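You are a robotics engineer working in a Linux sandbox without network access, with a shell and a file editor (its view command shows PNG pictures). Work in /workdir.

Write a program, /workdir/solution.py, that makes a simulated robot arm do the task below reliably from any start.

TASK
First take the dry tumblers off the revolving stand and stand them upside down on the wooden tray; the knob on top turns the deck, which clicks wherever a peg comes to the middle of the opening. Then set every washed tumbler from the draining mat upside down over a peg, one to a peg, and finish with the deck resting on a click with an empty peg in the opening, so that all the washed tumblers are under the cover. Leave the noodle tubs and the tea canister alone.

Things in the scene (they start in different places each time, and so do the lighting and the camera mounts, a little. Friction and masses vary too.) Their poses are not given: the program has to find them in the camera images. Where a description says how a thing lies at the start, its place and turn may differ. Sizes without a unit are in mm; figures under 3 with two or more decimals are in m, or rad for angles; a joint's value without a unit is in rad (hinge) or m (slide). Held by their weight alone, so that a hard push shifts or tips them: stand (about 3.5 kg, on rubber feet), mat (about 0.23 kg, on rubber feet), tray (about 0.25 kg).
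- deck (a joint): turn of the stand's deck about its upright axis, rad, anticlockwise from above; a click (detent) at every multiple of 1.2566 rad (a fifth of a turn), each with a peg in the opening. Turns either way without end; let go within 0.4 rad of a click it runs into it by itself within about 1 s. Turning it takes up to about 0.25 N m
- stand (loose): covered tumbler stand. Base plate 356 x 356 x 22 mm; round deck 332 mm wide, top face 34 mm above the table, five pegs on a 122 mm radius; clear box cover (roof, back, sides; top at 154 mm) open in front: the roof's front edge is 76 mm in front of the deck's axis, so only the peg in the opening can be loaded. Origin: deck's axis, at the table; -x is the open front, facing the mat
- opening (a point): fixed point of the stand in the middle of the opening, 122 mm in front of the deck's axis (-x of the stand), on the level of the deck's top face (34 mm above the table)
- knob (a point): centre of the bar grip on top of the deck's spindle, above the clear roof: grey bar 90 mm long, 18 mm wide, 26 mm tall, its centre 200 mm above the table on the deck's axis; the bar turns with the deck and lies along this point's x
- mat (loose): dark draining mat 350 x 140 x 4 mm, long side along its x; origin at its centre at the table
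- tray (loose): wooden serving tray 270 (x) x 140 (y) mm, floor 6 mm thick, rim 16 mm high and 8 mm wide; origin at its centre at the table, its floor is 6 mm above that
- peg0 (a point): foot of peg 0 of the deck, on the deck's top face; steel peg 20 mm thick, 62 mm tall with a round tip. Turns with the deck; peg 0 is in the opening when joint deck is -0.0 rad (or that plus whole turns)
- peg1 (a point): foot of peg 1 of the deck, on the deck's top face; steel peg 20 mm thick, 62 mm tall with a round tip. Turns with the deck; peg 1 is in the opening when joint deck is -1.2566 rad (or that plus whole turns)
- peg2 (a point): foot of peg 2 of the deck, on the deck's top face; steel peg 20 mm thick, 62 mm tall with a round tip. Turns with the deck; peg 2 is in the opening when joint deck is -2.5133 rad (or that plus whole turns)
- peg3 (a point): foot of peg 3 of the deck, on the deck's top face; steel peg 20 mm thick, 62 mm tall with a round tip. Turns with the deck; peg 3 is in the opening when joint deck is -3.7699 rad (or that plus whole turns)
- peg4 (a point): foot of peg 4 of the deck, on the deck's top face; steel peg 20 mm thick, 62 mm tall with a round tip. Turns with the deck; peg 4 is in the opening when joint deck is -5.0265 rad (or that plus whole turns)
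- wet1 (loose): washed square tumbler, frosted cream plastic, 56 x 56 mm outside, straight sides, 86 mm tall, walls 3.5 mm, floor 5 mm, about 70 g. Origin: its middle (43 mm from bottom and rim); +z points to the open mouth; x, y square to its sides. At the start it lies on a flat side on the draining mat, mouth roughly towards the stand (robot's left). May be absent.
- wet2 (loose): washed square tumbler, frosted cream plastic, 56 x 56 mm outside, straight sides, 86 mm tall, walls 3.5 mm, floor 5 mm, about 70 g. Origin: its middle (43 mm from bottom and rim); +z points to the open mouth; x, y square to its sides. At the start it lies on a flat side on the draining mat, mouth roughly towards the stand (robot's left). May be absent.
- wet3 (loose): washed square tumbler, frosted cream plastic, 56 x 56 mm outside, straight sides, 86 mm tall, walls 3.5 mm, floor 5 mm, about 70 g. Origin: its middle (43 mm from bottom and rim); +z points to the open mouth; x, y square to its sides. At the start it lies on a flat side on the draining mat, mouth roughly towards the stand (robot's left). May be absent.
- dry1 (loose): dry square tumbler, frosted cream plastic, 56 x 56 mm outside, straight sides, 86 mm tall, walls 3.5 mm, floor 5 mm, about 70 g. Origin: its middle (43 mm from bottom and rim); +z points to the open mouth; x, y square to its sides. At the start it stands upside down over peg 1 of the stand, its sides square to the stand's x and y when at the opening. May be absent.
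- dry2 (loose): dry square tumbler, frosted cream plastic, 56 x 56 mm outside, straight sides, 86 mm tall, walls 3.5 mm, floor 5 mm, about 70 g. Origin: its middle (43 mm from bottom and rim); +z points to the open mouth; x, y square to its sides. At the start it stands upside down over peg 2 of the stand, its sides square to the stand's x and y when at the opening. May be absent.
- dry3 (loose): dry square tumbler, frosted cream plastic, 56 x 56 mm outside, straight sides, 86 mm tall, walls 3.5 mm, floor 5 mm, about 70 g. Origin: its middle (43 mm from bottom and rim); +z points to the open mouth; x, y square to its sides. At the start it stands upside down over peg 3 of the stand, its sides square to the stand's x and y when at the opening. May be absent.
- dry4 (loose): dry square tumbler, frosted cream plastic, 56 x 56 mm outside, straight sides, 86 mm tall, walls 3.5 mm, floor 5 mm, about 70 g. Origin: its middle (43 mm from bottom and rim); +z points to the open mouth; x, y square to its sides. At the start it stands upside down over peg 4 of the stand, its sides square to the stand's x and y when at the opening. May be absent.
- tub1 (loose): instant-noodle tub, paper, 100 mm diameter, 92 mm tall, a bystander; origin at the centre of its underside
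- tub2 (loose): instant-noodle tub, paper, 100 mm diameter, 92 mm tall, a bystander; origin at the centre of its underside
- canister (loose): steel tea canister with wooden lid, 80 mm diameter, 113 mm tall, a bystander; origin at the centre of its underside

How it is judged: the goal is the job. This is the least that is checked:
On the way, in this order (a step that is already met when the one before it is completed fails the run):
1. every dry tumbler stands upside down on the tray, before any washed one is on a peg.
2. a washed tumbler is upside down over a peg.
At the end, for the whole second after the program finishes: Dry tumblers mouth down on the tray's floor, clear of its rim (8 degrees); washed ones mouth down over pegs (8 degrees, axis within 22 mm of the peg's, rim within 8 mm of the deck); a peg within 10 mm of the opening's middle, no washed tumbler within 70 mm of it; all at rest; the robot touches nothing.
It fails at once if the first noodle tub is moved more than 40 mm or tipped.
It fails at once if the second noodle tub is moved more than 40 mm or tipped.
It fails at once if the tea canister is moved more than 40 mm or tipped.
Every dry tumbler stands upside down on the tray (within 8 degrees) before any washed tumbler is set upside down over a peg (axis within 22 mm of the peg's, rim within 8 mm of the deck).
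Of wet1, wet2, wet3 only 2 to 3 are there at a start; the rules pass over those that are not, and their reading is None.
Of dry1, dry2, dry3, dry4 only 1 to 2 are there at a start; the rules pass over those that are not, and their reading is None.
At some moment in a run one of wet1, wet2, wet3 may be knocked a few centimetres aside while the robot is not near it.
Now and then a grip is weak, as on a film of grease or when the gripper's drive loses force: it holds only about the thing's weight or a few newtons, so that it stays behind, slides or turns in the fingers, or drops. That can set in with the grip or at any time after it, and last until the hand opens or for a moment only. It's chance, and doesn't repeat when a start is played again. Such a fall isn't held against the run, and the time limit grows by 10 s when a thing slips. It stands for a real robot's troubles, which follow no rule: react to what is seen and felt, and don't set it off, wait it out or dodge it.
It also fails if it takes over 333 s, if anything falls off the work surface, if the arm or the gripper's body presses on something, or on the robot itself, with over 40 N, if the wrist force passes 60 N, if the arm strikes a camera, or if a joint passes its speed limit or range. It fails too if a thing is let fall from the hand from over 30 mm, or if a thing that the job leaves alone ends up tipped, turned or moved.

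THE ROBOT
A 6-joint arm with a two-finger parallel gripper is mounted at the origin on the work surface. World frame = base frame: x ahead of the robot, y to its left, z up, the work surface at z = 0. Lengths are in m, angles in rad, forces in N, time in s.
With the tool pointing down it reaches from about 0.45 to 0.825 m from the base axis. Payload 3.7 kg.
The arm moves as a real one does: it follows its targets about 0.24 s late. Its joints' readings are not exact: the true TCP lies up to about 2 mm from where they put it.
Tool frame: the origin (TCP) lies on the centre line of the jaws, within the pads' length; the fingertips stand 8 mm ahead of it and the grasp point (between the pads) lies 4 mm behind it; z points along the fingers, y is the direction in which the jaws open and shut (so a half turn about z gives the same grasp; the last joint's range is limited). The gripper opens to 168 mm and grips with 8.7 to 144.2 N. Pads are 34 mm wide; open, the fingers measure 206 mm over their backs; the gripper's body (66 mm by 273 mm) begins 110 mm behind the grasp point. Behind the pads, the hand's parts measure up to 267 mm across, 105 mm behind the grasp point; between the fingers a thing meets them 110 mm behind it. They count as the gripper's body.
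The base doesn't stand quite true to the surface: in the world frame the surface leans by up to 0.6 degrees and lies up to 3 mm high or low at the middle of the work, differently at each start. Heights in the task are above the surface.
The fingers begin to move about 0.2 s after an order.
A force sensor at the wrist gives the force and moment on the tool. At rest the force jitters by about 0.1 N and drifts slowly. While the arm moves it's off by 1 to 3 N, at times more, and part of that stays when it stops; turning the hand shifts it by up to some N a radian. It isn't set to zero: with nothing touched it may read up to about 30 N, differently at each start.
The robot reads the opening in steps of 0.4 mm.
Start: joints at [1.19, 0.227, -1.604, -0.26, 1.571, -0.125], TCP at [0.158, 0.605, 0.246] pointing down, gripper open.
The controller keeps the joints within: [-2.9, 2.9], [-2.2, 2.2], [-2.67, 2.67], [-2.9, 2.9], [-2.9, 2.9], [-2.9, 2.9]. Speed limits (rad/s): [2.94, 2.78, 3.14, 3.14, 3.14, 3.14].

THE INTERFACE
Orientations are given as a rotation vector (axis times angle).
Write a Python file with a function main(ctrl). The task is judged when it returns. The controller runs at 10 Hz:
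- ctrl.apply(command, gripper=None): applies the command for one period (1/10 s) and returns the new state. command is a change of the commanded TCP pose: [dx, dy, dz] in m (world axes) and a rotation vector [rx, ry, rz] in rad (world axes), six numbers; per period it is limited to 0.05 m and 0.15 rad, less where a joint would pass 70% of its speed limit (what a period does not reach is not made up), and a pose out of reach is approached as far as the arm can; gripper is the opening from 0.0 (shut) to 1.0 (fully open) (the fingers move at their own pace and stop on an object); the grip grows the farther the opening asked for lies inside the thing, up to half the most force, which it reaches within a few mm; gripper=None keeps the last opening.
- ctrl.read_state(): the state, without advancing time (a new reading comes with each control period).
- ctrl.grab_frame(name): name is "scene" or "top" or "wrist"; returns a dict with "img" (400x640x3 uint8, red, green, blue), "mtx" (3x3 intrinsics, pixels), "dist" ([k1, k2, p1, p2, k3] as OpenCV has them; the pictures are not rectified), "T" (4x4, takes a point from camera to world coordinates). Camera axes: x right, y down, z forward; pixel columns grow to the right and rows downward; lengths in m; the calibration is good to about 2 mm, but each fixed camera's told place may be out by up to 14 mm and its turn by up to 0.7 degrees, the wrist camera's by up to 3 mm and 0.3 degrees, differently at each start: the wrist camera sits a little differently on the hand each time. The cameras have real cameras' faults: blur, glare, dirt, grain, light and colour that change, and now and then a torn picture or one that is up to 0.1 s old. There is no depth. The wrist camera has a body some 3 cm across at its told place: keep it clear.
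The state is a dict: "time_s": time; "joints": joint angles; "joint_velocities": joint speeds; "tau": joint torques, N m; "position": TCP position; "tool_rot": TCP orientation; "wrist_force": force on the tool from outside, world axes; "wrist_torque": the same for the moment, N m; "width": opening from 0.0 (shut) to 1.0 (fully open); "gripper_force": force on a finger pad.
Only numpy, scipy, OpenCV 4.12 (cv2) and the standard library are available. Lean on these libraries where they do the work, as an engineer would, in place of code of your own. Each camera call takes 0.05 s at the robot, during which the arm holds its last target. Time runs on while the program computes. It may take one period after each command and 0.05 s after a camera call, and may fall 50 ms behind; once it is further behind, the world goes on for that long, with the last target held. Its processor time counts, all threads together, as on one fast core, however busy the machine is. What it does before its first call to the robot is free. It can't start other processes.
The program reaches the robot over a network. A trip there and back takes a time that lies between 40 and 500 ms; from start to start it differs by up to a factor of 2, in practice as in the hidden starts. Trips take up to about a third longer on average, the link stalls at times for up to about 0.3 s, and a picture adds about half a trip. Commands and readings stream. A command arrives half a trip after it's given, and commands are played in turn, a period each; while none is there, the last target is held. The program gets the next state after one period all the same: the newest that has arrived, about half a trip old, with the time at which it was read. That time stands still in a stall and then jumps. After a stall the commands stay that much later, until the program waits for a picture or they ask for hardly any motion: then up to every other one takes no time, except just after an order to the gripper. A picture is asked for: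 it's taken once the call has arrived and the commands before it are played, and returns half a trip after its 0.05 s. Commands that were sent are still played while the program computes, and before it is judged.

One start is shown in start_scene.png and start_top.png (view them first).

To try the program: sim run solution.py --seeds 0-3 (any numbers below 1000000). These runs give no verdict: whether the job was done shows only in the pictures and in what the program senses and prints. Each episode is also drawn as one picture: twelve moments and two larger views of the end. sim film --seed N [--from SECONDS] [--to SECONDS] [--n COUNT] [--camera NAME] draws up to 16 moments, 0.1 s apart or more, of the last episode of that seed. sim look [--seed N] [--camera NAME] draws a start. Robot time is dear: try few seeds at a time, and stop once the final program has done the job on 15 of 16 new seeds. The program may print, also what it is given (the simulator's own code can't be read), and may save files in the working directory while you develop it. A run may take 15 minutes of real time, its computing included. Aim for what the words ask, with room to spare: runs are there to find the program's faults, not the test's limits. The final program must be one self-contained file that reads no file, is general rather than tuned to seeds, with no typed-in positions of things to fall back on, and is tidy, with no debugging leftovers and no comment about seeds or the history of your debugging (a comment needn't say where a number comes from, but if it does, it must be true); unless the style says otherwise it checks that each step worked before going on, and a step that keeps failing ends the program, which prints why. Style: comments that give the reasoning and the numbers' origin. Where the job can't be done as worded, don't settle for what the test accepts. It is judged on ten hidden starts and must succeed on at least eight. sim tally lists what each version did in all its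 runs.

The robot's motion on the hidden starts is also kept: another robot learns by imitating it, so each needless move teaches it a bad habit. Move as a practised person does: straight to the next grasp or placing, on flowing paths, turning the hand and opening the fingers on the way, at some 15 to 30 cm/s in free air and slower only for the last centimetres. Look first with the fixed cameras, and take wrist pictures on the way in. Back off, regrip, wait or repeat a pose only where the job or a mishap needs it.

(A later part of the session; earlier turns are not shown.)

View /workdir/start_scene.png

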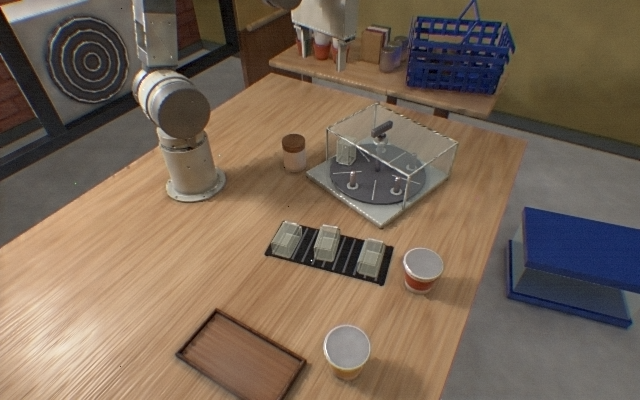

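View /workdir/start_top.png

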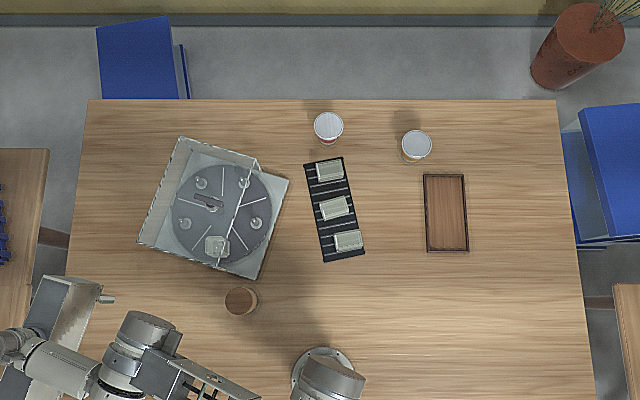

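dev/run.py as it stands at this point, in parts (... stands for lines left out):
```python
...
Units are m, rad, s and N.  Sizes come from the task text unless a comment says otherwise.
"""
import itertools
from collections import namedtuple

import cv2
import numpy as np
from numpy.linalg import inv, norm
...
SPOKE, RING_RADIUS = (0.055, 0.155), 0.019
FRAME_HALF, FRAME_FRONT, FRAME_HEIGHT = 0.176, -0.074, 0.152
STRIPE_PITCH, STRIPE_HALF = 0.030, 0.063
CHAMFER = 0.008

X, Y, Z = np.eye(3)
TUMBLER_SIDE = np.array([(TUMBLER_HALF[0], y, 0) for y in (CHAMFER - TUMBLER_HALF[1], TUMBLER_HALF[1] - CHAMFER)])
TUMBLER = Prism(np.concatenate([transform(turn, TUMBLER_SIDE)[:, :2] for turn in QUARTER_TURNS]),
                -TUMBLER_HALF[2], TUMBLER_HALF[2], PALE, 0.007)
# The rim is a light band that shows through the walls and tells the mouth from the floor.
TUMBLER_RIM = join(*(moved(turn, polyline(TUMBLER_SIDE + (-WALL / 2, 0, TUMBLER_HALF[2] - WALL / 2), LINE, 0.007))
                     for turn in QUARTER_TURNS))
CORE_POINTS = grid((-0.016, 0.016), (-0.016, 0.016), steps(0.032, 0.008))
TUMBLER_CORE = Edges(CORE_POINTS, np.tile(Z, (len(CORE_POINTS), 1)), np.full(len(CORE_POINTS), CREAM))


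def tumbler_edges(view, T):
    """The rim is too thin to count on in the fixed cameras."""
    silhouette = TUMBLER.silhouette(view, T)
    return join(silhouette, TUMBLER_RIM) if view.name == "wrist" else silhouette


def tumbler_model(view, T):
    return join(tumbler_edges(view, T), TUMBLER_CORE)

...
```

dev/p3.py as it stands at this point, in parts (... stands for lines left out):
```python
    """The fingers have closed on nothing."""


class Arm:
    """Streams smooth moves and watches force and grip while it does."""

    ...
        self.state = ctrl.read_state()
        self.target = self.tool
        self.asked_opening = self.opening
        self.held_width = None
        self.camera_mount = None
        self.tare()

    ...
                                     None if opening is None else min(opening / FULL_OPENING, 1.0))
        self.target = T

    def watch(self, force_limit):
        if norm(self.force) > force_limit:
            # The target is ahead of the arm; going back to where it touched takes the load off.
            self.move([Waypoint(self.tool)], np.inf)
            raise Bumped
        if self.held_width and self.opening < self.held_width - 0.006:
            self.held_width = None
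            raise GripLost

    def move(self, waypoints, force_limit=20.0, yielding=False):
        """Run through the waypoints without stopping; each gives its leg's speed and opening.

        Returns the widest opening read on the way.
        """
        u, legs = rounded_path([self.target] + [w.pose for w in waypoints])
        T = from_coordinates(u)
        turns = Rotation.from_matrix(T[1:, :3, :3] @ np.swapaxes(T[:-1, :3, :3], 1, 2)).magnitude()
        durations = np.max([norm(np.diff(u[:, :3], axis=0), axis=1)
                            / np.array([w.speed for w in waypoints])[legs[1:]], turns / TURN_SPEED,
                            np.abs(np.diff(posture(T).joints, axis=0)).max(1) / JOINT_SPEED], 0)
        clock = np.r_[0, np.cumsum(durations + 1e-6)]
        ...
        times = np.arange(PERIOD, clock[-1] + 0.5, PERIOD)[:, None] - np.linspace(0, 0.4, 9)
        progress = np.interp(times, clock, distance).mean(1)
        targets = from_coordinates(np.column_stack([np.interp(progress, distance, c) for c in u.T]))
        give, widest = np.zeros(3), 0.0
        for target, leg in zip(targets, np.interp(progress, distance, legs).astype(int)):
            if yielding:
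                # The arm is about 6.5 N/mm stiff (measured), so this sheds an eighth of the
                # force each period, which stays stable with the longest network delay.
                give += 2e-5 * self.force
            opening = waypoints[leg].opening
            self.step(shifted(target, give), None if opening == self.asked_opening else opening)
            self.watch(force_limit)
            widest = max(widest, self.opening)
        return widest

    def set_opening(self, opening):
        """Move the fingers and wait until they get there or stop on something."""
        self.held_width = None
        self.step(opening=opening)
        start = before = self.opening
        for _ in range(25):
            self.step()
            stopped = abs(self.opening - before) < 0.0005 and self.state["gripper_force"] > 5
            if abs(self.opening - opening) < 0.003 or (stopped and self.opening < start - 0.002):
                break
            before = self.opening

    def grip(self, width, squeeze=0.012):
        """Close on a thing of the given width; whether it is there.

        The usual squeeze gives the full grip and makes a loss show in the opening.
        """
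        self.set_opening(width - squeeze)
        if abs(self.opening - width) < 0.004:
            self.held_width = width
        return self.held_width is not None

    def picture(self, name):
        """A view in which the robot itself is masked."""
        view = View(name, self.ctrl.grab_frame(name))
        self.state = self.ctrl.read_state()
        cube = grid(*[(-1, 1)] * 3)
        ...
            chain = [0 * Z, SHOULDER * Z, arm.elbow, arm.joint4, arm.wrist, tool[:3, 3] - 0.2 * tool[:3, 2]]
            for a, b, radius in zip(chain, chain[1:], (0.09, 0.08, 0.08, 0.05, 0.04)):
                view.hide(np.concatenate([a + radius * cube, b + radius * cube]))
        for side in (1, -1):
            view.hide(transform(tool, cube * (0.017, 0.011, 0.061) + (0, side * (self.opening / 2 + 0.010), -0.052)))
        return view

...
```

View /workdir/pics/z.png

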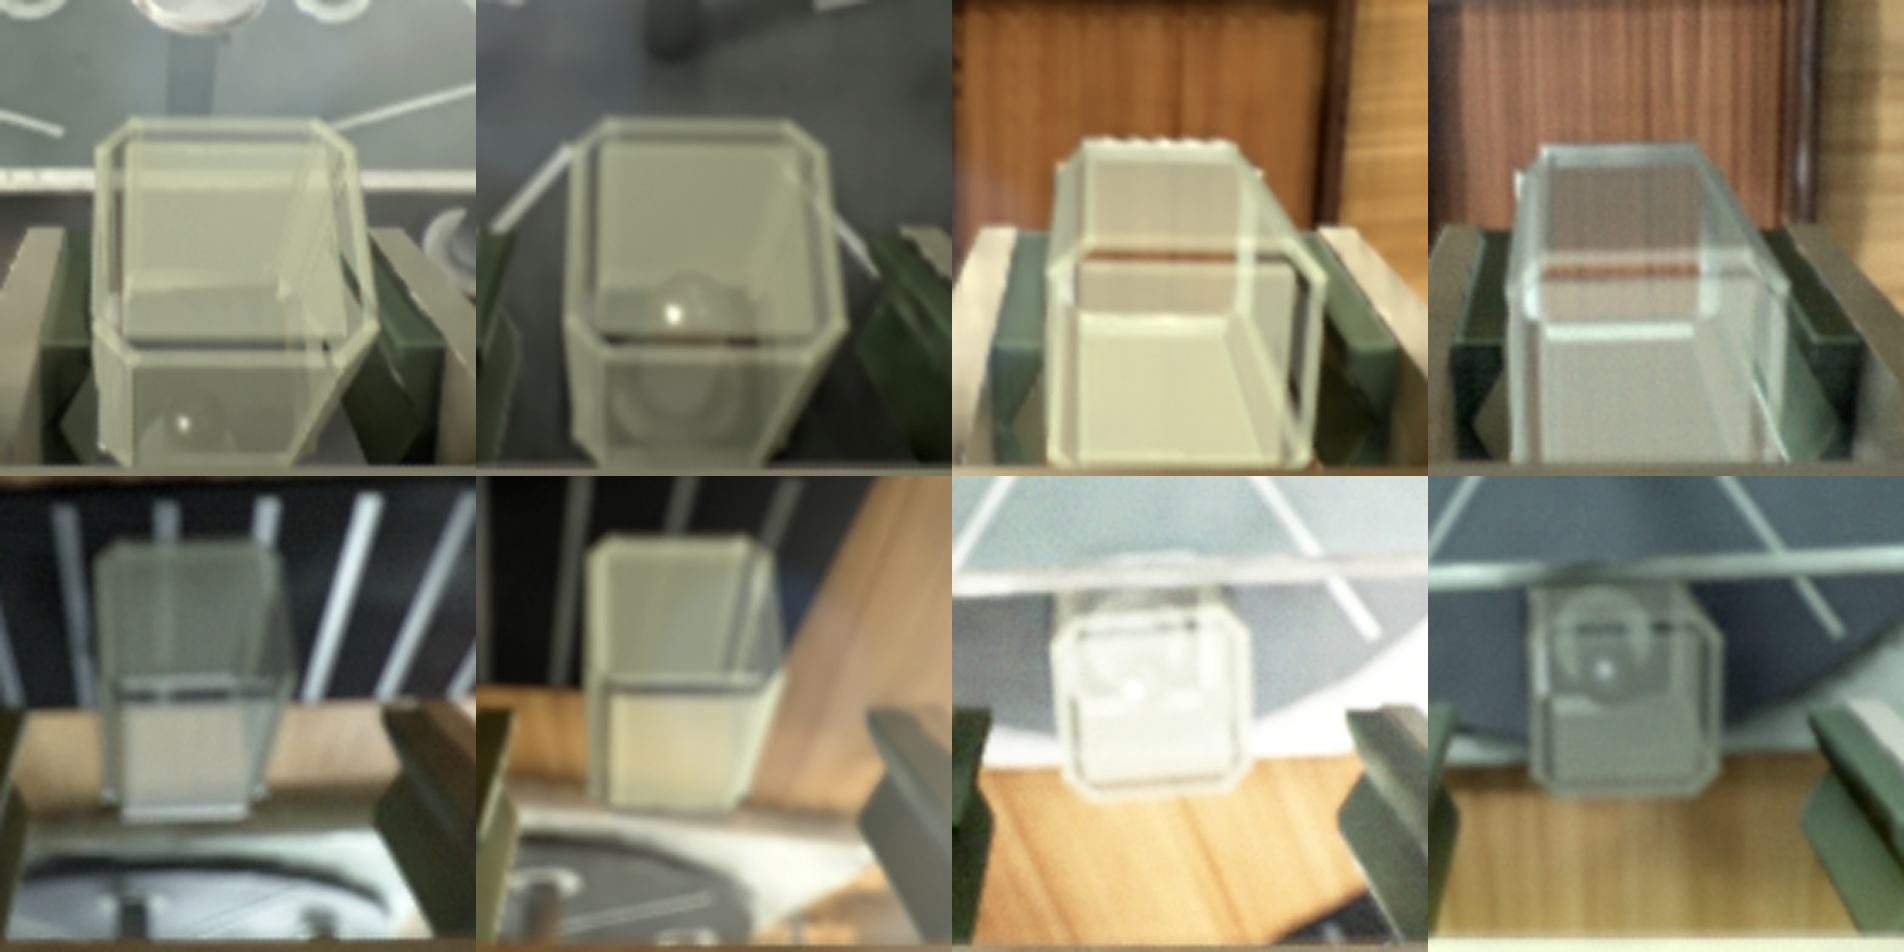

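```bash
cd /workdir/dev; python3 - <<'E'
from ed import sub
sub('p1','CHAMFER = 0.008','CHAMFER = 0.007',
'''# The rim is a light band that shows through the walls and tells the mouth from the floor.
TUMBLER_RIM = join(*(moved(turn, polyline(TUMBLER_SIDE + (-WALL / 2, 0, TUMBLER_HALF[2] - WALL / 2), LINE, 0.007))
                     for turn in QUARTER_TURNS))
''','''# The ends of the walls are light bands.  The one round the mouth also shows through the
# walls, and so tells the mouth from the floor; the other shows only when it faces the camera.
MOUTH_BAND, FLOOR_BAND = (
    join(*(moved(turn, polyline(TUMBLER_SIDE + (-WALL / 2, 0, z), LINE, 0.007)) for turn in QUARTER_TURNS))
    for z in (TUMBLER_HALF[2] - WALL / 2, -TUMBLER_HALF[2]))
''','''    """The rim is too thin to count on in the fixed cameras."""
    silhouette = TUMBLER.silhouette(view, T)
    return join(silhouette, TUMBLER_RIM) if view.name == "wrist" else silhouette
''','''    parts = [TUMBLER.silhouette(view, T)]
    if view.name == "wrist":        # the bands are too thin for the fixed cameras
        to_floor = unit(view.camera[:3, 3] - T[:3, 3] + TUMBLER_HALF[2] * T[:3, 2])
        parts += [MOUTH_BAND, FLOOR_BAND] if -to_floor @ T[:3, 2] > 0.25 else [MOUTH_BAND]
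    return join(*parts)
''')
sub('p2','''            elif kind == PALE:      # lighter than the mat and the deck, cooler than wood
                result[:, k] = np.maximum(lighter, -0.3 * lighter) + 1.5 * np.maximum(cooler, 0.3 * cooler)
''','''            elif kind == PALE:      # lighter than the mat, cooler than wood, yellower than the stand
                yellower = inner[..., YELLOWNESS] - outer[..., YELLOWNESS]
                result[:, k] = np.maximum(lighter, -0.3 * lighter) + np.maximum(1.5 * cooler, 2 * yellower)
''','''        self.cream = np.zeros_like(grey)
''','''        self.burnt = green > 25 + 247
        self.cream, self.surface = np.zeros_like(grey), np.zeros(grey.shape, np.uint8)
''','''    def share_seen(self, points):
        return self.sample(self.free, self.project(points)[None]).mean()
''','''    def at(self, image, points):
        """Values of an image at (n, 3) world points."""
        return self.sample(image, self.project(points)[None])[0]

    def share_seen(self, points):
        return self.at(self.free, points).mean()
''','''    def scores(self, edges, offsets):
        """Mean evidence (up to 1) for the model moved by each world offset."""
        pixels = self.project(edges.points + offsets[:, None])
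        evidence = np.tanh(self.contrast(pixels, self.lay(edges)[1], edges.kinds) / CLEAR_CONTRAST)
        # Hidden points count as middling, so that a fit neither seeks nor shuns them.
        return np.where(self.sample(self.free, pixels), evidence, 0.35).mean(1)
''','''    def evidence(self, edges, offsets):
        """For the model moved by each world offset: the evidence (up to 1 a point) and the points seen."""
        pixels = self.project(edges.points + offsets[:, None])
        seen = self.sample(self.free, pixels)
        evidence = np.tanh(self.contrast(pixels, self.lay(edges)[1], edges.kinds) / CLEAR_CONTRAST)
        return (evidence * seen).sum(1), seen.sum(1, dtype=float)
''','''        scores = np.mean([view.scores(moved(turned, model(view, turned)), offsets) for view in views], 0)
''','''        total, seen = np.sum([view.evidence(moved(turned, model(view, turned)), offsets) for view in views], 0)
        # The mean evidence, drawn towards "poor" when little is seen, so that hiding does not pay.
        scores = (total + 0.2 * 20) / (seen + 20)
''','''    def local(self, name, point):
        return transform(inv(self.pose(name)), np.array([point]))[0]

    def floor(self, point):
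        """Level pose on the surface that is beneath a world point."""
        on_stand = self.local("stand", point)
        height = (DECK_TOP if norm(on_stand[:2]) < DECK_RADIUS else
                  PLATE_TOP if inside(*on_stand[:2], PLATE_HALF) else
                  MAT_TOP if inside(*self.local("mat", point)[:2], MAT_HALF) else
                  TRAY_FLOOR if inside(*self.local("tray", point)[:2], TRAY_HALF) else 0.0)
        return self.pose("table") @ flat_pose(*self.local("table", point)[:2], 0, height)
''','''    def local(self, name, points):
        """World points in a thing's frame."""
        T = self.pose(name)
        return (points - T[:3, 3]) @ T[:3, :3]

    def height_above_floor(self, points):
        """Height of world points above the surface that is beneath each."""
        stand, mat, tray = (self.local(name, points).T[:2] for name in self.THINGS)
        floor = np.select([np.hypot(*stand) < DECK_RADIUS, inside(*stand, PLATE_HALF), inside(*mat, MAT_HALF),
                           inside(*tray, TRAY_HALF - TRAY_RIM), inside(*tray, TRAY_HALF)],
                          [DECK_TOP, PLATE_TOP, MAT_TOP, TRAY_FLOOR, TRAY_TOP], 0.0)
        return self.local("table", points)[..., 2] - floor

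    def floor(self, point):
        """Level pose on the surface that is beneath a world point."""
        T = self.pose("table")
        T[:3, 3] = point - self.height_above_floor(point) * Z
        return T
''')
s=open('p2.py').read()
a=s.index('        # Frame, outline, channel, scale')
s=s[:a]+'''        # Frame and outline; channel and scale; the percentile that is surely bare surface; and
        # what a burnt-out pixel counts as (on a dark surface it is likely to be a tumbler).
        surfaces = [(None, None, WARMTH, -0.17, 60, 0.3),
                    ("tray", slab(TRAY_HALF, TRAY_TOP), WARMTH, -0.22, 60, 1.0),
                    ("mat", slab(MAT_HALF, MAT_TOP), BRIGHTNESS, 0.7, 20, 1.0),
                    ("stand", slab(PLATE_HALF, 0, PLATE_TOP), YELLOWNESS, 0.05, 45, 0.4),
                    ("stand", circle(DECK_TOP * Z, DECK_RADIUS, ANY, 24).points, YELLOWNESS, 0.05, 45, 0.8)]
        view.surface[:] = 0
        for label, (name, outline, *_) in enumerate(surfaces[1:], 1):
            view.fill(view.surface, transform(self.pose(name), outline), label)
        for label, (*_, channel, scale, percentile, burnt) in enumerate(surfaces):
            here, values = view.surface == label, view.image[..., channel]
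            bare = values[::3, ::3][(here & (view.free > 0))[::3, ::3]]
            if len(bare) > 20:
                view.cream[here] = np.clip((values[here] - np.percentile(bare, percentile)) / scale, -0.5, 1.2)
                view.cream[here & view.burnt] = burnt
'''
s=s.replace('''    THINGS = ("stand", "mat", "tray")
''','''    THINGS = ("stand", "mat", "tray")
    DECK_SURFACE = 4        # its label in mark_cream
''')
open('p2.py','w').write(s)

s=open('p3.py').read()
a=s.index('    def watch(');b=s.index('    def move(')
s=s[:a]+'''    def watch(self, force_limit):
        if norm(self.force) > force_limit:
            # The target runs ahead of the arm; taking it back to the touch takes the load off.
            ends = np.array([to_coordinates(T) for T in (self.target, self.tool)])
            distance, turn = apart(self.target, self.tool)
            for T in from_coordinates(np.linspace(*ends, 2 + int(max(distance / 0.03, turn / 0.12)))[1:]):
                self.step(T)
            raise Bumped
        if self.held_width:
            self.slack_readings = self.slack_readings + 1 if self.state["gripper_force"] < 0.5 else 0
            if self.opening < self.held_width - 0.005 or self.slack_readings >= 3:
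                self.held_width = None
                raise GripLost
            # A firm grip reads 72 N.  Its fall is reported once, for the caller to deal with.
            if self.firm and self.state["gripper_force"] < 30:
                self.firm = False
                raise GripWeak

'''+s[b:]
a=s.index('    def set_opening(');b=s.index('    def picture(')
s=s[:a]+'''    def set_opening(self, opening):
        """Move the fingers and wait until they get there or stop on something."""
        self.held_width, self.firm = None, False
        closing = opening < self.opening
        self.step(opening=opening)
        for _ in range(25):
            before = self.opening
            self.step()
            stopped = closing and before - self.opening < 0.001 and self.state["gripper_force"] > 1
            if stopped or abs(self.opening - opening) < (0.001 if closing else 0.006):
                break

    def grip(self, width):
        """Close firmly on a thing of the given width; whether it is there."""
        self.set_opening(width - 0.012)     # deep enough for a loss to show in the opening
        if abs(self.opening - width) < 0.004:
            self.held_width, self.firm, self.slack_readings = width, True, 0
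        return self.firm

    def ease_grip(self):
        """Hold lightly, so that a thing that lands early slides instead of loading the wrist."""
        self.firm = False
        self.step(opening=self.held_width - 0.0007)

'''+s[b:]
open('p3.py','w').write(s)
sub('p3','''class Arm:''','''class GripWeak(Interrupted):
    """The fingers still touch the thing but have lost their force."""


class Arm:''','''        self.held_width = None
        self.camera_mount''','''        self.held_width, self.firm, self.slack_readings = None, False, 0
        self.camera_mount''',', yielding=False','','''        give, widest = np.zeros(3), 0.0
''','''        widest = 0.0
''','''            if yielding:
                # The arm is about 6.5 N/mm stiff (measured), so this sheds an eighth of the
                # force each period, which stays stable with the longest network delay.
                give += 2e-5 * self.force
''','','self.step(shifted(target, give), None if','self.step(target, None if',
'''        for side in (1, -1):
            view.hide(transform(tool, cube''','''        # A held tumbler stands out in front of the fingers, so they hide nothing of it.
        for side in () if self.held_width else (1, -1):
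            view.hide(transform(tool, cube''')

s=open('p4.py').read()
a=s.index('    def count_dry(');b=s.index('    def find_washed(')
s=s[:a]+'''    def count_dry(self, view):
        """Add a view's evidence of which pegs bear dry tumblers; one or two of pegs 1 to 4 do."""
        poses = [self.layout.pose("deck") @ peg_foot(peg) @ UPSIDE_DOWN for peg in range(5)]
        for peg in range(1, 5):
            # Only where the deck is the background does cream stand out reliably.
            points = transform(poses[peg], CORE_POINTS)
            usable = (view.at(view.surface, points) == Layout.DECK_SURFACE) & (view.at(view.free, points) > 0)
            if usable.any():
                weight = usable.mean() * (0.5 if view.name == "scene" else 1.0)     # it looks through two panes
                self.cream_on_pegs[peg] += weight * np.array([np.median(view.at(view.cream, points)[usable]), 1])
        cream = self.cream_on_pegs[:, 0] / np.maximum(self.cream_on_pegs[:, 1], 0.01)
        self.say(f"DBG pegs {view.name} {np.round(cream, 2)} {np.round(self.cream_on_pegs[:, 1], 1)}")
        first, second = np.argsort(-cream)[:2]
        pegs = [first, second] if cream[second] > 0.5 * min(cream[first], 0.9) else [first]
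        self.tumblers = [t for t in self.tumblers if t.washed] + [Tumbler(self.layout, False, poses[p]) for p in pegs]

'''+s[b:]
s=s.replace('[[] for _ in range(5)]','np.zeros((5, 2))').replace('''        self.cream_on_pegs = np.zeros((5, 2))
''','''        self.cream_on_pegs = np.zeros((5, 2))       # weighted sum of the evidence, sum of the weights
''')
s=s.replace('''        cream = np.array([views[0].sample(views[0].cream, views[0].project(transform(T, CORE_POINTS))[None]).mean()
                          for T in poses])''','''        cream = np.array([views[0].at(views[0].cream, transform(T, CORE_POINTS)).mean() for T in poses])''')
s=s.replace('''        self.say("DBG " + str(np.round([[e[0] for e in p] for p in self.cream_on_pegs], 2).T.tolist()))\n''','')
s=s.replace('layout.floor((x, y, 0)) for x, y in grid(np.arange(0.46, 0.72, 0.04), steps(0.36, 0.04))','layout.floor(point) for point in grid(np.arange(0.46, 0.72, 0.04), steps(0.36, 0.04), [0.0])')
a=s.index('                # The bar needs only');b=s.index('            except Interrupted:\n                turned')
s=s[:a]+'''                # A tight grip fights the spindle wherever the two axes differ (2 mm gave over
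                # 30 N).  So the pads take the bar with a little play, like a spanner, and the
                # click takes up the 0.15 rad of backlash.
                arm.set_opening(KNOB_HOLD)
                widest = arm.move([Waypoint(grip @ flat_pose(0, 0, -turn))], 35.0)
                turned = widest < KNOB_HOLD + 0.004     # else the bar has prised the fingers open
'''+s[b:]
s=s.replace('''KNOB_OPENING = 0.046        # 14 mm of play on each side of the bar''','''KNOB_OPENING, KNOB_HOLD = 0.046, 0.0225     # to come down over the 18 mm bar, and to turn it''')
s=s.replace('''        self.layout, self.washed = layout, washed
''','''        self.layout, self.washed = layout, washed
        self.strayed = False        # it has been dropped or pushed, so its pose is less certain
''')
a=s.index('    def pick(');b=s.index('    def run(')
s=s[:a]+'''    def pick(self, tumbler):
        """Go to a tumbler, look, and grip it; the plan and its height."""
        for _ in range(3):
            plan, height = self.plan(tumbler)
            if plan.grasp is None:
                raise Failure("a tumbler lies where the hand cannot take it")
            hover = tumbler.pose @ inv(plan.grasp.load) @ pose(-APPROACH * Z)
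            self.travel(hover, plan.grasp.opening)
            view, _ = self.look(["stand", "mat"])
            if not self.relocate(view, tumbler) and tumbler.peg is None:     # a peg keeps it in place
                break
            for other in self.tumblers:     # a neighbour may have been knocked into the fingers' way
                if (other is not tumbler and other.frame == tumbler.frame == "mat"
                        and view.share_seen(transform(other.pose, CORE_POINTS)) > 0.5):
                    self.relocate(view, other)
            plan, height = self.plan(tumbler)
            if plan.grasp is None:
                return None
            tool = tumbler.pose @ inv(plan.grasp.load)
            shift, turn = apart(tool @ pose(-APPROACH * Z), hover)
            if turn < 0.8:
                # Any correction is made before the fingertips come alongside the tumbler.
                lined_up = tool @ pose(-(APPROACH if shift > 0.012 else 0.055) * Z)
                tight = tumbler.strayed or plan.grasp.opening < plan.grasp.width + 0.02
                self.arm.move([Waypoint(lined_up, NEAR, plan.grasp.opening),
                               Waypoint(tool, SLOW if tight else NEAR)], 10.0)
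                if self.arm.grip(plan.grasp.width):
                    return plan, height
                break
        raise Astray

    def grip_again(self, tumbler, grasp, tool):
        """Lower a weakly held tumbler back to where it was taken and take a fresh grip."""
        arm = self.arm
        self.say("the grip is weak; gripping again")
        with suppress(Bumped):
            arm.move([Waypoint(tool, 2 * SLOW)], 8.0)
        arm.set_opening(grasp.opening)
        before = tumbler.pose
        if not self.relocate(self.look([], settle=0)[0], tumbler):
            raise Astray
        distance, turn = apart(tumbler.pose, before)
        if distance > 0.012 or turn > 0.2 or apart(arm.target, tool)[0] > 0.005 or not arm.grip(grasp.width):
            raise Astray

    def carry(self, tumbler, grasp, hover, lift):
        """Take the held tumbler to a hover pose, lifting it first; whether the way was smooth."""
        arm, start, smooth = self.arm, self.arm.target, True
        for _ in range(4):
            above = np.hypot(*(arm.target - start)[:2, 3]) < 0.01 and arm.target[2, 3] < start[2, 3] + lift
            self.way_out = [Waypoint(shifted(start, lift * Z), 1.5 * NEAR)] if above else []
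            try:
                self.travel(hover, carrying=tumbler, load=grasp.load)
                return smooth
            except GripWeak:
                # While it is still over its place the tumbler can go back; later there is
                # nowhere nearer to put it than its goal.
                if lift and apart(arm.tool, start)[0] < 0.6 * lift:
                    self.grip_again(tumbler, grasp, start)
                else:
                    self.say("the grip is weak; carrying on")
                    smooth = False
            except Bumped:
                self.say("the carried tumbler met something; lifting it higher")
                start, lift, smooth = arm.target, 0.04, False
        raise Failure("a tumbler cannot be carried to its place")

    def place(self, tumbler, plan, height):
        """Carry the held tumbler to its goal, set it down and let go."""
        arm, grasp = self.arm, plan.grasp
        lift = OVER_FLOOR if tumbler.peg is None else OVER_PEG
        smooth, blocked = True, 0
        for _ in range(6):
            hover = shifted(plan.goal @ inv(grasp.load), height * Z)
            smooth &= self.carry(tumbler, grasp, hover, lift)
            lift = 0.0
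            view, _ = self.look(["stand"] if tumbler.washed else ["tray"])
            load = self.load_in_hand(view, grasp.load)
            if load is not grasp.load:
                self.say("the tumbler has slipped in the fingers; allowing for that")
                grasp, smooth = grasp._replace(load=load), False
            plan, height = self.plan(tumbler, grasp, halfway=blocked >= 2)
            if not np.isfinite(plan.cost):
                raise Failure("the held tumbler cannot be set down anywhere")
            tool = plan.goal @ inv(grasp.load)
            shift, turn = apart(shifted(tool, height * Z), hover)
            if shift > 0.012 or turn > 0.1:
                continue
            arm.ease_grip()
            speed = NEAR if smooth else 1.5 * SLOW
            with suppress(Bumped):
                arm.move([Waypoint(shifted(tool, (height - 0.012) * Z), speed),
                          Waypoint(shifted(tool, 0.010 * Z), speed), Waypoint(tool, SLOW)], 8.0)
            # A stop more than half way up the peg means that the rim is on the peg's tip.
            if height == OVER_PEG and apart(arm.target, tool)[0] > 0.6 * PEG_HEIGHT:
                self.say("the tumbler does not go over the peg")
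                smooth, blocked = False, blocked + 1
                continue
            self.say(f"DBG down {np.round(arm.force, 1)} {arm.state['gripper_force']:.0f} {apart(arm.target, tool)[0]:.3f}")
            arm.set_opening(grasp.opening)
            tumbler.put(plan.goal)
            if not self.relocate(self.look([], settle=0)[0], tumbler):
                raise Astray
            tumbler.strayed = False
            self.leave(RETREAT)
            return
        raise Failure("a tumbler cannot be set down in its place")

    def transfer(self, tumbler):
        """One attempt at taking a tumbler to its place, or to a halfway station."""
        try:
            picked = self.pick(tumbler)
            if picked:
                self.place(tumbler, *picked)
        except (Interrupted, Astray) as mishap:
            self.say({Bumped: "the hand met something", GripLost: "the tumbler slipped out of the fingers"}
                     .get(type(mishap), "the tumbler is not where it should be") + "; looking for it")
            self.recover(tumbler)

    # -- after a mishap

    def recover(self, tumbler):
        """Find a tumbler that has gone astray, and any others that it has knocked."""
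        arm = self.arm
        near = arm.tool[:3, 3]
        arm.set_opening(max(arm.opening, 2 * TUMBLER_HALF[0] + 0.030))
        tumbler.strayed = True
        if self.layout.height_above_floor(near) < 2 * TUMBLER_HALF[2]:
            arm.move([Waypoint(arm.target @ pose(-APPROACH * Z), NEAR)])
        for attempt in range(5):
            wrist, _ = self.look(["stand", "mat", "tray"], settle=4)
            views = [wrist, arm.picture("scene"), arm.picture("top")]
            for view in views[1:]:
                view.camera = self.layout.camera(view)
                self.layout.mark_cream(view)
            others = [t for t in self.tumblers if t is not tumbler]
            missing = [tumbler] + [t for t in others if t.peg is None and not self.still_there(views, t)]
            for view in views:
                self.hide_tumblers(view, [t for t in others if t not in missing], 0.9)
            found = []
            for _ in missing:
                found.append(self.hunt(views, near, 0.25 + 0.15 * attempt))
                for view in views:
                    view.hide(transform(found[-1][0], 0.9 * TUMBLER.edges.points))
            # The others were at rest, so each is the one found nearest to where it was.
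            moves = [[(t is not tumbler) * (apart(t.pose, T)[0] + 0.03 * norm(t.pose[:3, 2] - T[:3, 2]))
                      + 0.2 * (t is tumbler) * (fit < self.LIKELY) for T, fit, _ in found] for t in missing]
            for i, j in zip(*linear_sum_assignment(moves)):
                T, fit, sure = found[j]
                if fit > self.LIKELY:
                    missing[i].put(T)
                    missing[i].strayed = True
                if missing[i] is tumbler:
                    best = found[j]
            T, fit, sure = best
            self.say(f"DBG hunt {len(missing)} {fit:.2f} {sure} {np.round(T[:3, 3], 3)} {np.round(T[:3, 2], 2)}")
            if sure or (attempt >= 2 and fit > self.LIKELY):
                return
            self.travel(self.vantage(T[:3, 3] if fit > self.LIKELY or attempt else near, attempt))
        raise Failure("a tumbler that went astray cannot be found")

    def still_there(self, views, tumbler):
        """Whether a tumbler is where it was (or cannot be seen), correcting small shifts."""
        views = [v for v in views if v.share_seen(transform(tumbler.pose, CORE_POINTS)) > 0.6]
        if not views:
            return True
        T, fit = self.fit(views, tumbler.pose, 0.012, 0.2)
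        if fit > self.SURE - 0.1:
            tumbler.put(T)
        return fit > self.SURE - 0.1

    def hunt(self, views, near, reach):
        """The likeliest pose of a loose tumbler within reach of a point, its score, and whether it is sure."""
        layout = self.layout
        spots = grid(steps(reach, 0.012), steps(reach, 0.012), [0.0]) + near
        spots[:, 2] -= layout.height_above_floor(spots)
        usable = (norm(spots - near * (1, 1, 0), axis=1) < reach) & (np.abs(norm(spots, axis=1) - 0.6) < 0.35)
        for T, radius, _ in self.bystanders:
            usable &= norm((spots - (layout.pose("mat") @ T)[:3, 3])[:, :2], axis=1) > radius + 0.02
        spots = spots[usable & (spots[:, 0] > AREA_X[0])]
        # However it rests, a tumbler fills the 36 mm cube that is 30 mm above its spot.
        cube = grid(*[steps(0.018, 0.018)] * 3) + 0.030 * Z
        cube = Edges(cube, np.tile(Z, (len(cube), 1)), np.full(len(cube), CREAM))
        total, seen = np.sum([view.evidence(moved(pose(spots.mean(0)), cube), spots - spots.mean(0))
                              for view in views], 0)
        cream = total / (seen + 20) - 0.3 * norm((spots - near)[:, :2], axis=1)
        candidates = []
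        for _ in range(3):
            spot = spots[cream.argmax()]
            cream[norm(spots - spot, axis=1) < 0.06] = -np.inf
            for rest, period in ((LYING, np.pi), (UPSIDE_DOWN, np.pi / 2)):
                candidates.append(search(views, tumbler_shape, layout.floor(spot) @ rest, 0.028, 0.004,
                                         np.arange(0, period, 0.16)))
        fits = [self.settle(views, T) for T, _ in sorted(candidates, key=lambda c: -c[1])[:2]]
        T, fit = max(fits, key=lambda result: result[1])
        # The two ends differ only in their bands, which only the wrist camera can make out.
        ends = [(self.mouth_evidence(views[0], E), E) for E in (T, T @ pose(rotvec=np.pi * X))]
        (worse, _), (better, T) = sorted(ends, key=lambda end: end[0])
        self.say(f"DBG ends {worse:.2f} {better:.2f} {[round(float(f), 2) for _, f in fits]}")
        close_up = views[0].share_seen(transform(T, TUMBLER.edges.points)) > 0.75
        return T, fit, close_up and fit > self.SURE - 0.1 and better > worse + 0.15

    @staticmethod
    def mouth_evidence(view, T):
        return search([view], lambda *_: MOUTH_BAND, T, 0.002, 0.001)[1]

    def settle(self, views, T):
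        """Refine a tumbler's pose, letting it lean where it lies across an edge; pose and score."""
        def resting(T):
            return shifted(T, -self.layout.height_above_floor(transform(T, TUMBLER.edges.points)).min() * Z)

        level = shifted(T, (self.layout.floor(T[:3, 3])[2, 3] + np.abs(T[2, :3]) @ TUMBLER_HALF - T[2, 3]) * Z)
        level = refine(views, TUMBLER.silhouette, search(views, tumbler_shape, level, 0.009, 0.003, steps(0.1, 0.1))[0])
        fit = score(views, tumbler_shape, level)
        if fit > self.SURE and apart(resting(level), level)[0] < MAT_TOP + 0.001:
            return level, fit
        a, b = T[:3, :3].T[np.argsort(np.abs(T[2, :3]))[:2]]
        leaning, _ = max((search(views, tumbler_shape, resting(nudged(level, np.r_[0, 0, 0, u * a + v * b])),
                                 0.012, 0.004, steps(0.15, 0.15)) for u, v in grid(*[steps(0.4, 0.2)] * 2)),
                         key=lambda result: result[1])
        leaning = refine(views, TUMBLER.silhouette, refine(views, TUMBLER.silhouette, leaning, IN_SPACE), IN_SPACE)
        leaning_fit = score(views, tumbler_shape, leaning)
        return (leaning, leaning_fit) if leaning_fit > fit + 0.05 else (level, fit)

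    def vantage(self, point, attempt):
        """A pose from which the wrist camera looks down on a point, from a new side each attempt."""
        options = np.array([flat_pose(*point[:2], yaw, height) @ pose((-back, 0, 0)) @ POINTING_DOWN
                            for yaw, height, back in grid(steps(np.pi, np.pi / 6), (0.17, 0.26), (0.03, 0.10, 0.17))])
        gaps = clearance(options, hand_spheres(self.arm.opening), self.solids())
        turns = np.abs(joint6(options) - joint6(self.arm.target))
        offsets = norm(options[:, :3, 3] - point, axis=1)
        costs = np.where(gaps > 0.025, 0.1 * np.abs(turns - (1.5 if attempt else 0)) + 3 * offsets, np.inf)
        if np.isinf(costs.min()):
            raise Failure("a tumbler has gone out of the arm's reach")
        return options[costs.argmin()]

'''+s[b:]
s=s.replace('''    def plan(self, tumbler, grasp=None):''','''    def plan(self, tumbler, grasp=None, halfway=False):''').replace('enumerate(self.goal_stages(tumbler))','enumerate(self.goal_stages(tumbler, halfway))').replace('def goal_stages(self, tumbler):','def goal_stages(self, tumbler, halfway):').replace('if places else ():','if places and not halfway else ():')
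s=s.replace('''class Job:
''','''class Astray(Exception):
    """A tumbler is not where it was believed to be."""


class Job:
''')
open('p4.py','w').write(s)
sub('p1','from collections import namedtuple\n','from collections import namedtuple\nfrom contextlib import suppress\n','''def tumbler_model(''','''def tumbler_shape(view, T):
    """What is the same whichever end the mouth is at."""
    return join(TUMBLER.silhouette(view, T), TUMBLER_CORE)


def tumbler_model(''')
E
cd ..; sh dev/build.sh; export OMP_NUM_THREADS=1; python3 dev/t1.py 2>&1 | sed 's/np.float64//g' | grep -E 'scene|rror';  sim run dev/run.py --seeds 0-3
```

```text
  0.0 s  DBG pegs scene [ 0.    1.12  0.29  1.12 -0.03] [0.  1.5 1.1 1.2 1.4]
IndexError: invalid index to scalar variable.
seed 0: stopped at 142.02 s: the force at the wrist passed 60 N (142.02 s, 15.08 s of it while the program computed)
  peaks (forces smoothed over 0.04 s; joint_speed as a share of its limit): {'wrist_N': 61.69, 'joint_speed': 0.52}
  printed:
      0.3 s  DBG pegs top [ 0.    0.75  0.05 -0.05  0.69] [0.  1.  0.9 1.  1. ]
      0.3 s  DBG pegs scene [0.   0.9  0.08 0.01 0.81] [0.  1.5 1.2 1.2 1.3]
      0.3 s  3 washed tumblers on the mat
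      3.4 s  DBG pegs wrist [ 0.    0.72  0.06 -0.01  0.62] [0.  2.2 2.2 2.2 2.2]
      6.8 s  turned peg 1 to the opening
      8.9 s  DBG relocate 0.40 [0.002 0.006]
     13.8 s  DBG hand 0.43 0.50 [0.04  0.021]
     15.2 s  DBG down [-0.4  0.3 -0.4] 59 0.000
     15.8 s  DBG relocate 0.68 [0.004 0.023]
     15.8 s  a dry tumbler is on the tray
     23.1 s  turned peg 4 to the opening
     25.3 s  DBG relocate 0.44 [0.    0.013]
     30.5 s  DBG hand 0.60 0.60 [0.003 0.006]
     31.8 s  DBG down [ 0.4  0.4 -0.4] 36 0.000
     32.7 s  DBG relocate 0.67 [0.002 0.017]
     32.7 s  a dry tumbler is on the tray
     35.6 s  DBG relocate 0.41 [0.003 0.057]
     35.6 s  the tumbler is not where it should be; looking for it
     36.7 s  DBG ends 0.20 0.30 [0.83, 0.78]
     36.7 s  DBG hunt 1 0.83 False [ 0.675 -0.049  0.035] [ 0.   -1.   -0.01]
     39.1 s  DBG ends 0.41 0.42 [0.84, 0.85]
     39.1 s  DBG hunt 1 0.85 False [ 0.674 -0.047  0.034] [-0.02 -1.   -0.01]
     42.0 s  DBG ends 0.34 0.48 [0.87, 0.76]
     42.0 s  DBG hunt 1 0.87 False [ 0.562 -0.046  0.034] [ 0.19 -0.98 -0.  ]
     44.7 s  DBG relocate 0.51 [0.001 0.005]
     44.7 s  DBG relocate 0.60 [0.003 0.002]
     44.7 s  DBG relocate 0.72 [0.002 0.002]
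     50.3 s  DBG hand 0.36 0.40 [0.036 0.09 ]
     51.4 s  the tumbler does not go over the peg
     51.6 s  the carried tumbler met something; lifting it higher
     52.8 s  DBG hand 0.29 0.37 [0.016 0.602]
     54.4 s  the tumbler does not go over the peg
     54.6 s  the carried tumbler met something; lifting it higher
     55.7 s  DBG hand 0.30 0.42 [0.033 0.067]
     59.2 s  DBG hand 0.29 0.45 [0.026 0.753]
     59.2 s  the tumbler has slipped in the fingers; allowing for that
     61.1 s  DBG hand 0.42 0.51 [0.011 0.806]
     62.9 s  DBG down [-8.   3.  45.9] 26 0.008
     63.5 s  DBG relocate 0.35 [0.02  0.014]
     63.5 s  the tumbler is not where it should be; looking for it
     65.9 s  DBG ends 0.26 0.29 [0.83, 0.79]
     65.9 s  DBG ends 0.18 0.19 [0.59, 0.59]
     65.9 s  DBG hunt 2 0.59 False [ 0.578 -0.178  0.029] [0.33 0.94 0.  ]
     68.6 s  DBG ends 0.20 0.20 [0.65, 0.75]
     68.6 s  DBG hunt 1 0.75 False [ 0.428 -0.332  0.048] [-0.   -0.01  1.  ]
     71.7 s  DBG ends 0.34 0.41 [0.87, 0.76]
     71.7 s  DBG hunt 1 0.87 False [ 0.44  -0.085  0.034] [ 0.1 -1.  -0. ]
     75.0 s  DBG relocate 0.45 [0.008 0.293]
     75.0 s  the tumbler is not where it should be; looking for it
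     77.3 s  DBG ends 0.25 0.42 [0.82, 0.8]
     77.3 s  DBG hunt 1 0.82 False [ 0.439 -0.089  0.034] [-0.14  0.99  0.  ]
     80.2 s  DBG ends 0.21 0.57 [0.82, 0.73]
     80.2 s  DBG hunt 1 0.82 False [ 0.442 -0.086  0.033] [-0.1   0.99  0.  ]
     83.1 s  DBG ends 0.20 0.20 [0.58, 0.53]
     83.1 s  DBG hunt 1 0.58 False [0.55  0.485 0.06 ] [ 0.93 -0.35 -0.14]
     87.8 s  DBG relocate 0.54 [0.001 0.011]
     87.8 s  DBG relocate 0.55 [0.002 0.033]
     93.3 s  DBG hand 0.46 0.46 [0.004 0.012]
     94.5 s  the tumbler does not go over the peg
     94.7 s  the carried tumbler met something; lifting it higher
     95.8 s  DBG hand 0.30 0.45 [0.015 0.623]
     97.3 s  the tumbler does not go over the peg
     97.5 s  the carried tumbler met something; lifting it higher
     98.6 s  DBG hand 0.33 0.45 [0.02  0.723]
    102.1 s  DBG hand 0.23 0.37 [0.019 0.8  ]
    103.7 s  DBG down [-1.4  8.4 14.3] 26 0.015
    104.3 s  DBG relocate 0.56 [0.019 0.002]
    108.2 s  DBG relocate 0.33 [0.008 0.054]
    108.2 s  the tumbler is not where it should be; looking for it
    110.5 s  DBG ends 0.26 0.33 [0.85, 0.77]
    110.5 s  DBG hunt 1 0.85 False [ 0.439 -0.087  0.034] [ 0.07 -1.   -0.  ]
    113.1 s  DBG ends 0.33 0.44 [0.86, 0.81]
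    113.1 s  DBG hunt 1 0.86 False [ 0.573 -0.055  0.034] [-0.38 -0.93 -0.  ]
    116.0 s  DBG ends 0.34 0.39 [0.83, 0.71]
    116.0 s  DBG hunt 1 0.83 False [ 0.573 -0.055  0.034] [0.39 0.92 0.  ]
    119.7 s  DBG relocate 0.37 [0.014 0.01 ]
    119.7 s  the tumbler is not where it should be; looking for it
    120.8 s  DBG ends 0.13 0.20 [0.77, 0.76]
    120.8 s  DBG ends 0.08 0.30 [0.73, 0.76]
    120.8 s  DBG hunt 2 0.77 False [ 0.573 -0.057  0.034] [-0.45 -0.89 -0.  ]
    123.6 s  DBG ends 0.31 0.59 [0.85, 0.73]
    123.6 s  DBG hunt 1 0.85 True [ 0.573 -0.055  0.035] [-0.39 -0.92 -0.  ]
    125.9 s  DBG relocate 0.49 [0.001 0.002]
    125.9 s  DBG relocate 0.75 [0.    0.005]
    131.4 s  DBG hand 0.45 0.44 [0.004 0.03 ]
    132.5 s  the tumbler does not go over the peg
    132.7 s  the carried tumbler met something; lifting it higher
    133.9 s  DBG hand 0.32 0.47 [0.015 0.626]
    135.5 s  the tumbler does not go over the peg
    135.7 s  the carried tumbler met something; lifting it higher
    136.9 s  DBG hand 0.29 0.45 [0.022 0.634]
    136.9 s  the tumbler has slipped in the fingers; allowing for that
    140.3 s  DBG hand 0.41 0.44 [0.017 0.819]
    142.0 s  DBG down [-26.8   2.7  55.2] 31 0.010
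    tag 1208130549
seed 1: stopped at 79.96 s: the force at the wrist passed 60 N (79.96 s, 5.23 s of it while the program computed)
  peaks (forces smoothed over 0.04 s; joint_speed as a share of its limit): {'wrist_N': 60.09, 'joint_speed': 0.5}
  printed:
      0.4 s  DBG pegs top [ 0.    1.08  0.31  1.16 -0.01] [0.  1.  0.9 1.  1. ]
      0.4 s  DBG pegs scene [ 0.    1.12  0.28  1.12 -0.04] [0.  1.5 1.1 1.2 1.4]
      0.4 s  2 washed tumblers on the mat
      3.7 s  DBG pegs wrist [0.   1.14 0.21 1.13 0.17] [0.  2.2 2.1 2.2 2.3]
      7.1 s  turned peg 1 to the opening
      9.3 s  DBG relocate 0.60 [0.004 0.019]
     14.2 s  DBG hand 0.55 0.53 [0.009 0.006]
     15.5 s  DBG down [-0.3  0.2 -0.5] 31 0.000
     16.3 s  DBG relocate 0.65 [0.002 0.03 ]
     16.3 s  a dry tumbler is on the tray
     23.7 s  turned peg 3 to the opening
     25.7 s  DBG relocate 0.77 [0.004 0.042]
     27.7 s  the grip is weak; gripping again
     29.1 s  DBG relocate 0.69 [0.001 0.036]
     32.9 s  DBG hand 0.66 0.64 [0.002 0.006]
     34.2 s  DBG down [-0.6 -0.3 -0.5] 26 0.000
     34.9 s  DBG relocate 0.73 [0.002 0.014]
     34.9 s  a dry tumbler is on the tray
     37.5 s  DBG relocate 0.55 [0.005 0.052]
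     37.5 s  DBG relocate 0.51 [0.005 0.029]
     43.3 s  DBG hand 0.28 0.51 [0.036 0.805]
     43.3 s  the tumbler has slipped in the fingers; allowing for that
     47.0 s  DBG hand 0.39 0.54 [0.042 0.764]
     48.8 s  DBG down [-0.   5.  11.2] 26 0.025
     49.5 s  DBG relocate 0.30 [0.015 0.073]
     49.5 s  the tumbler is not where it should be; looking for it
     51.6 s  DBG ends 0.25 0.26 [0.85, 0.69]
     51.6 s  DBG ends 0.20 0.36 [0.85, 0.72]
     51.6 s  DBG hunt 2 0.85 False [ 0.652 -0.055  0.03 ] [-0.18 -0.98  0.  ]
     54.3 s  DBG ends -0.11 0.58 [0.65, 0.56]
     54.3 s  DBG hunt 1 0.65 True [0.58  0.009 0.042] [ 0. -0.  1.]
     56.6 s  DBG relocate 0.78 [0.    0.001]
     63.2 s  DBG hand 0.62 0.64 [0.002 0.03 ]
     64.5 s  DBG down [-0.   0.1 -0.1] 35 0.000
     65.0 s  DBG relocate 0.63 [0.002 0.02 ]
     69.0 s  DBG relocate 0.53 [0.013 0.087]
     74.6 s  DBG hand 0.26 0.49 [0.009 0.815]
     74.6 s  the tumbler has slipped in the fingers; allowing for that
     78.4 s  DBG hand 0.59 0.52 [0.004 0.046]
    tag 1208096411
seed 2: ran (178.39 s, 10.72 s of it while the program computed)
  peaks (forces smoothed over 0.04 s; joint_speed as a share of its limit): {'wrist_N': 52.68, 'joint_speed': 0.51}
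  printed:
      0.5 s  DBG pegs top [ 0.    0.13  0.1  -0.01  0.73] [0.  1.  0.9 1.  1. ]
      0.5 s  DBG pegs scene [0.   0.13 0.11 0.04 0.84] [0.  1.5 1.3 1.2 1.3]
      0.5 s  2 washed tumblers on the mat
      4.1 s  DBG pegs wrist [0.   0.13 0.11 0.06 0.68] [0.  2.5 1.5 1.6 2.3]
      7.6 s  turned peg 4 to the opening
      9.8 s  DBG relocate 0.63 [0.005 0.014]
     11.8 s  the grip is weak; gripping again
     13.0 s  DBG relocate 0.59 [0.001 0.011]
     16.6 s  DBG hand 0.68 0.68 [0.004 0.003]
     18.0 s  DBG down [-0.  -0.3 -0.4] 26 0.000
     18.8 s  DBG relocate 0.61 [0.002 0.016]
     18.8 s  a dry tumbler is on the tray
     21.6 s  DBG relocate 0.49 [0.002 0.015]
     21.6 s  DBG relocate 0.43 [0.002 0.002]
     27.1 s  DBG hand 0.58 0.60 [0.004 0.025]
     28.8 s  DBG down [0.2 0.2 0.4] 27 0.000
     29.4 s  DBG relocate 0.65 [0.003 0.01 ]
     29.4 s  a washed tumbler is over its peg
     35.0 s  turned peg 0 to the opening
     38.3 s  DBG relocate 0.46 [0.002 0.006]
     38.3 s  the tumbler is not where it should be; looking for it
     39.5 s  DBG ends 0.01 0.29 [0.86, 0.86]
     39.5 s  DBG hunt 1 0.86 True [ 0.569 -0.041  0.032] [-0.06 -1.   -0.01]
     43.5 s  DBG relocate 0.49 [0.001 0.002]
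     49.0 s  DBG hand 0.39 0.60 [0.004 0.67 ]
     49.0 s  the tumbler has slipped in the fingers; allowing for that
     52.8 s  DBG hand 0.67 0.66 [0.003 0.022]
     54.1 s  DBG down [-12.7  -5.3  33.9] 28 0.026
     54.8 s  DBG relocate 0.72 [0.023 0.033]
     56.7 s  DBG relocate 0.50 [0.015 0.018]
     62.2 s  DBG hand 0.32 0.63 [0.008 0.824]
     62.2 s  the tumbler has slipped in the fingers; allowing for that
     66.0 s  DBG hand 0.65 0.63 [0.005 0.035]
     67.3 s  DBG down [-19.4  -3.9  50.5] 35 0.033
     67.9 s  DBG relocate 0.58 [0.009 0.037]
     69.9 s  DBG relocate 0.52 [0.042 0.003]
     75.5 s  DBG hand 0.39 0.63 [0.006 0.663]
     75.5 s  the tumbler has slipped in the fingers; allowing for that
     79.3 s  DBG hand 0.68 0.65 [0.001 0.025]
     80.6 s  DBG down [-8.4 -5.6 25.8] 28 0.032
     81.2 s  DBG relocate 0.67 [0.02  0.046]
     83.2 s  DBG relocate 0.51 [0.015 0.013]
     88.6 s  DBG hand 0.34 0.62 [0.007 0.682]
     88.6 s  the tumbler has slipped in the fingers; allowing for that
     92.4 s  DBG hand 0.67 0.64 [0.003 0.003]
     93.8 s  DBG down [-7.4 -6.8 23.7] 27 0.026
     94.4 s  DBG relocate 0.58 [0.001 0.049]
     96.4 s  DBG relocate 0.55 [0.033 0.002]
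    101.9 s  DBG hand 0.33 0.61 [0.006 0.668]
    101.9 s  the tumbler has slipped in the fingers; allowing for that
    105.7 s  DBG hand 0.68 0.42 [0.001 0.029]
    107.1 s  DBG down [-6.7 -7.9 23.4] 26 0.026
    107.7 s  DBG relocate 0.61 [0.001 0.049]
    109.7 s  DBG relocate 0.55 [0.032 0.004]
    115.2 s  DBG hand 0.30 0.59 [0.006 0.681]
    115.2 s  the tumbler has slipped in the fingers; allowing for that
    119.0 s  DBG hand 0.66 0.44 [0.005 0.067]
    120.3 s  DBG down [-7.6 -6.9 23.9] 27 0.026
    121.0 s  DBG relocate 0.58 [0.    0.047]
    122.9 s  DBG relocate 0.54 [0.035 0.005]
    128.5 s  DBG hand 0.23 0.60 [0.007 0.678]
    128.5 s  the tumbler has slipped in the fingers; allowing for that
    132.3 s  DBG hand 0.66 0.65 [0.001 0.013]
    133.6 s  DBG down [-8.2 -5.6 24.4] 27 0.032
    134.2 s  DBG relocate 0.62 [0.003 0.051]
    136.1 s  DBG relocate 0.53 [0.038 0.012]
    141.8 s  DBG hand 0.21 0.52 [0.02 0.78]
    141.8 s  the tumbler has slipped in the fingers; allowing for that
    145.5 s  DBG hand 0.63 0.66 [0.024 0.12 ]
    147.2 s  DBG down [-13.5  -2.3  31.6] 30 0.012
    147.8 s  DBG relocate 0.70 [0.03  0.025]
    149.8 s  DBG relocate 0.53 [0.014 0.005]
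    155.5 s  DBG hand 0.24 0.58 [0.007 0.668]
    155.5 s  the tumbler has slipped in the fingers; allowing for that
    159.2 s  DBG hand 0.67 0.66 [0.002 0.013]
    160.5 s  DBG down [-8.4 -6.1 25.7] 27 0.032
    161.1 s  DBG relocate 0.62 [0.01  0.038]
    163.1 s  DBG relocate 0.51 [0.023 0.013]
    168.6 s  DBG hand 0.47 0.62 [0.008 0.661]
    169.8 s  the tumbler does not go over the peg
    170.7 s  DBG hand 0.27 0.49 [0.019 0.168]
    170.7 s  the tumbler has slipped in the fingers; allowing for that
    174.3 s  DBG hand 0.46 0.53 [0.005 0.428]
    176.1 s  DBG down [ 0.3 -0.4 -0.6] 26 0.000
    176.8 s  DBG relocate 0.50 [0.004 0.019]
    176.8 s  giving up: a tumbler could not be put in its place
    tag 1208234001
seed 3: ran (66.16 s, 2.52 s of it while the program computed)
  peaks (forces smoothed over 0.04 s; joint_speed as a share of its limit): {'wrist_N': 13.38, 'joint_speed': 0.52}
  printed:
      0.3 s  DBG pegs top [0.   0.23 0.33 0.1  1.03] [0. 1. 1. 1. 1.]
      0.3 s  DBG pegs scene [0.   0.18 0.34 0.19 1.07] [0.  1.5 1.3 1.2 1.3]
      0.3 s  3 washed tumblers on the mat
      3.9 s  DBG pegs wrist [0.   0.14 0.37 0.19 1.05] [0.  2.5 1.7 1.6 2.3]
      7.2 s  turned peg 4 to the opening
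      9.3 s  DBG relocate 0.80 [0.006 0.002]
     14.4 s  DBG hand 0.60 0.61 [0.013 0.601]
     15.7 s  DBG down [ 0.7 -0.3 -0.9] 20 0.000
     16.4 s  DBG relocate 0.70 [0.    0.024]
     16.4 s  a dry tumbler is on the tray
     19.2 s  DBG relocate 0.54 [0.002 0.044]
     19.2 s  DBG relocate 0.51 [0.007 0.047]
     19.2 s  DBG relocate 0.48 [0.004 0.042]
     24.8 s  DBG hand 0.57 0.44 [0.006 0.74 ]
     26.4 s  DBG down [0.4 0.  0.1] 36 0.000
     27.1 s  DBG relocate 0.70 [0.002 0.045]
     27.1 s  a washed tumbler is over its peg
     32.5 s  turned peg 0 to the opening
     35.7 s  DBG relocate 0.57 [0.011 0.046]
     35.7 s  DBG relocate 0.46 [0.002 0.02 ]
     41.4 s  DBG hand 0.60 0.60 [0.004 0.018]
     43.0 s  DBG down [-0.6  0.4 -0. ] 35 0.000
     43.6 s  DBG relocate 0.67 [0.003 0.037]
     43.6 s  a washed tumbler is over its peg
     47.8 s  turned peg 1 to the opening
     51.1 s  DBG relocate 0.60 [0.001 0.035]
     56.4 s  DBG hand 0.63 0.63 [0.005 0.019]
     58.0 s  DBG down [ 0.5  0.1 -0.2] 29 0.000
     58.7 s  DBG relocate 0.70 [0.002 0.021]
     58.7 s  a washed tumbler is over its peg
     63.7 s  turned peg 2 to the opening
     64.8 s  finished
    tag 1208063425
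seed 0 drawn, picture: /workdir/pics/film_25_0.png
seed 1 drawn, picture: /workdir/pics/film_25_1.png
seed 2 drawn, picture: /workdir/pics/film_25_2.png
seed 3 drawn, picture: /workdir/pics/film_25_3.png
4 run
```

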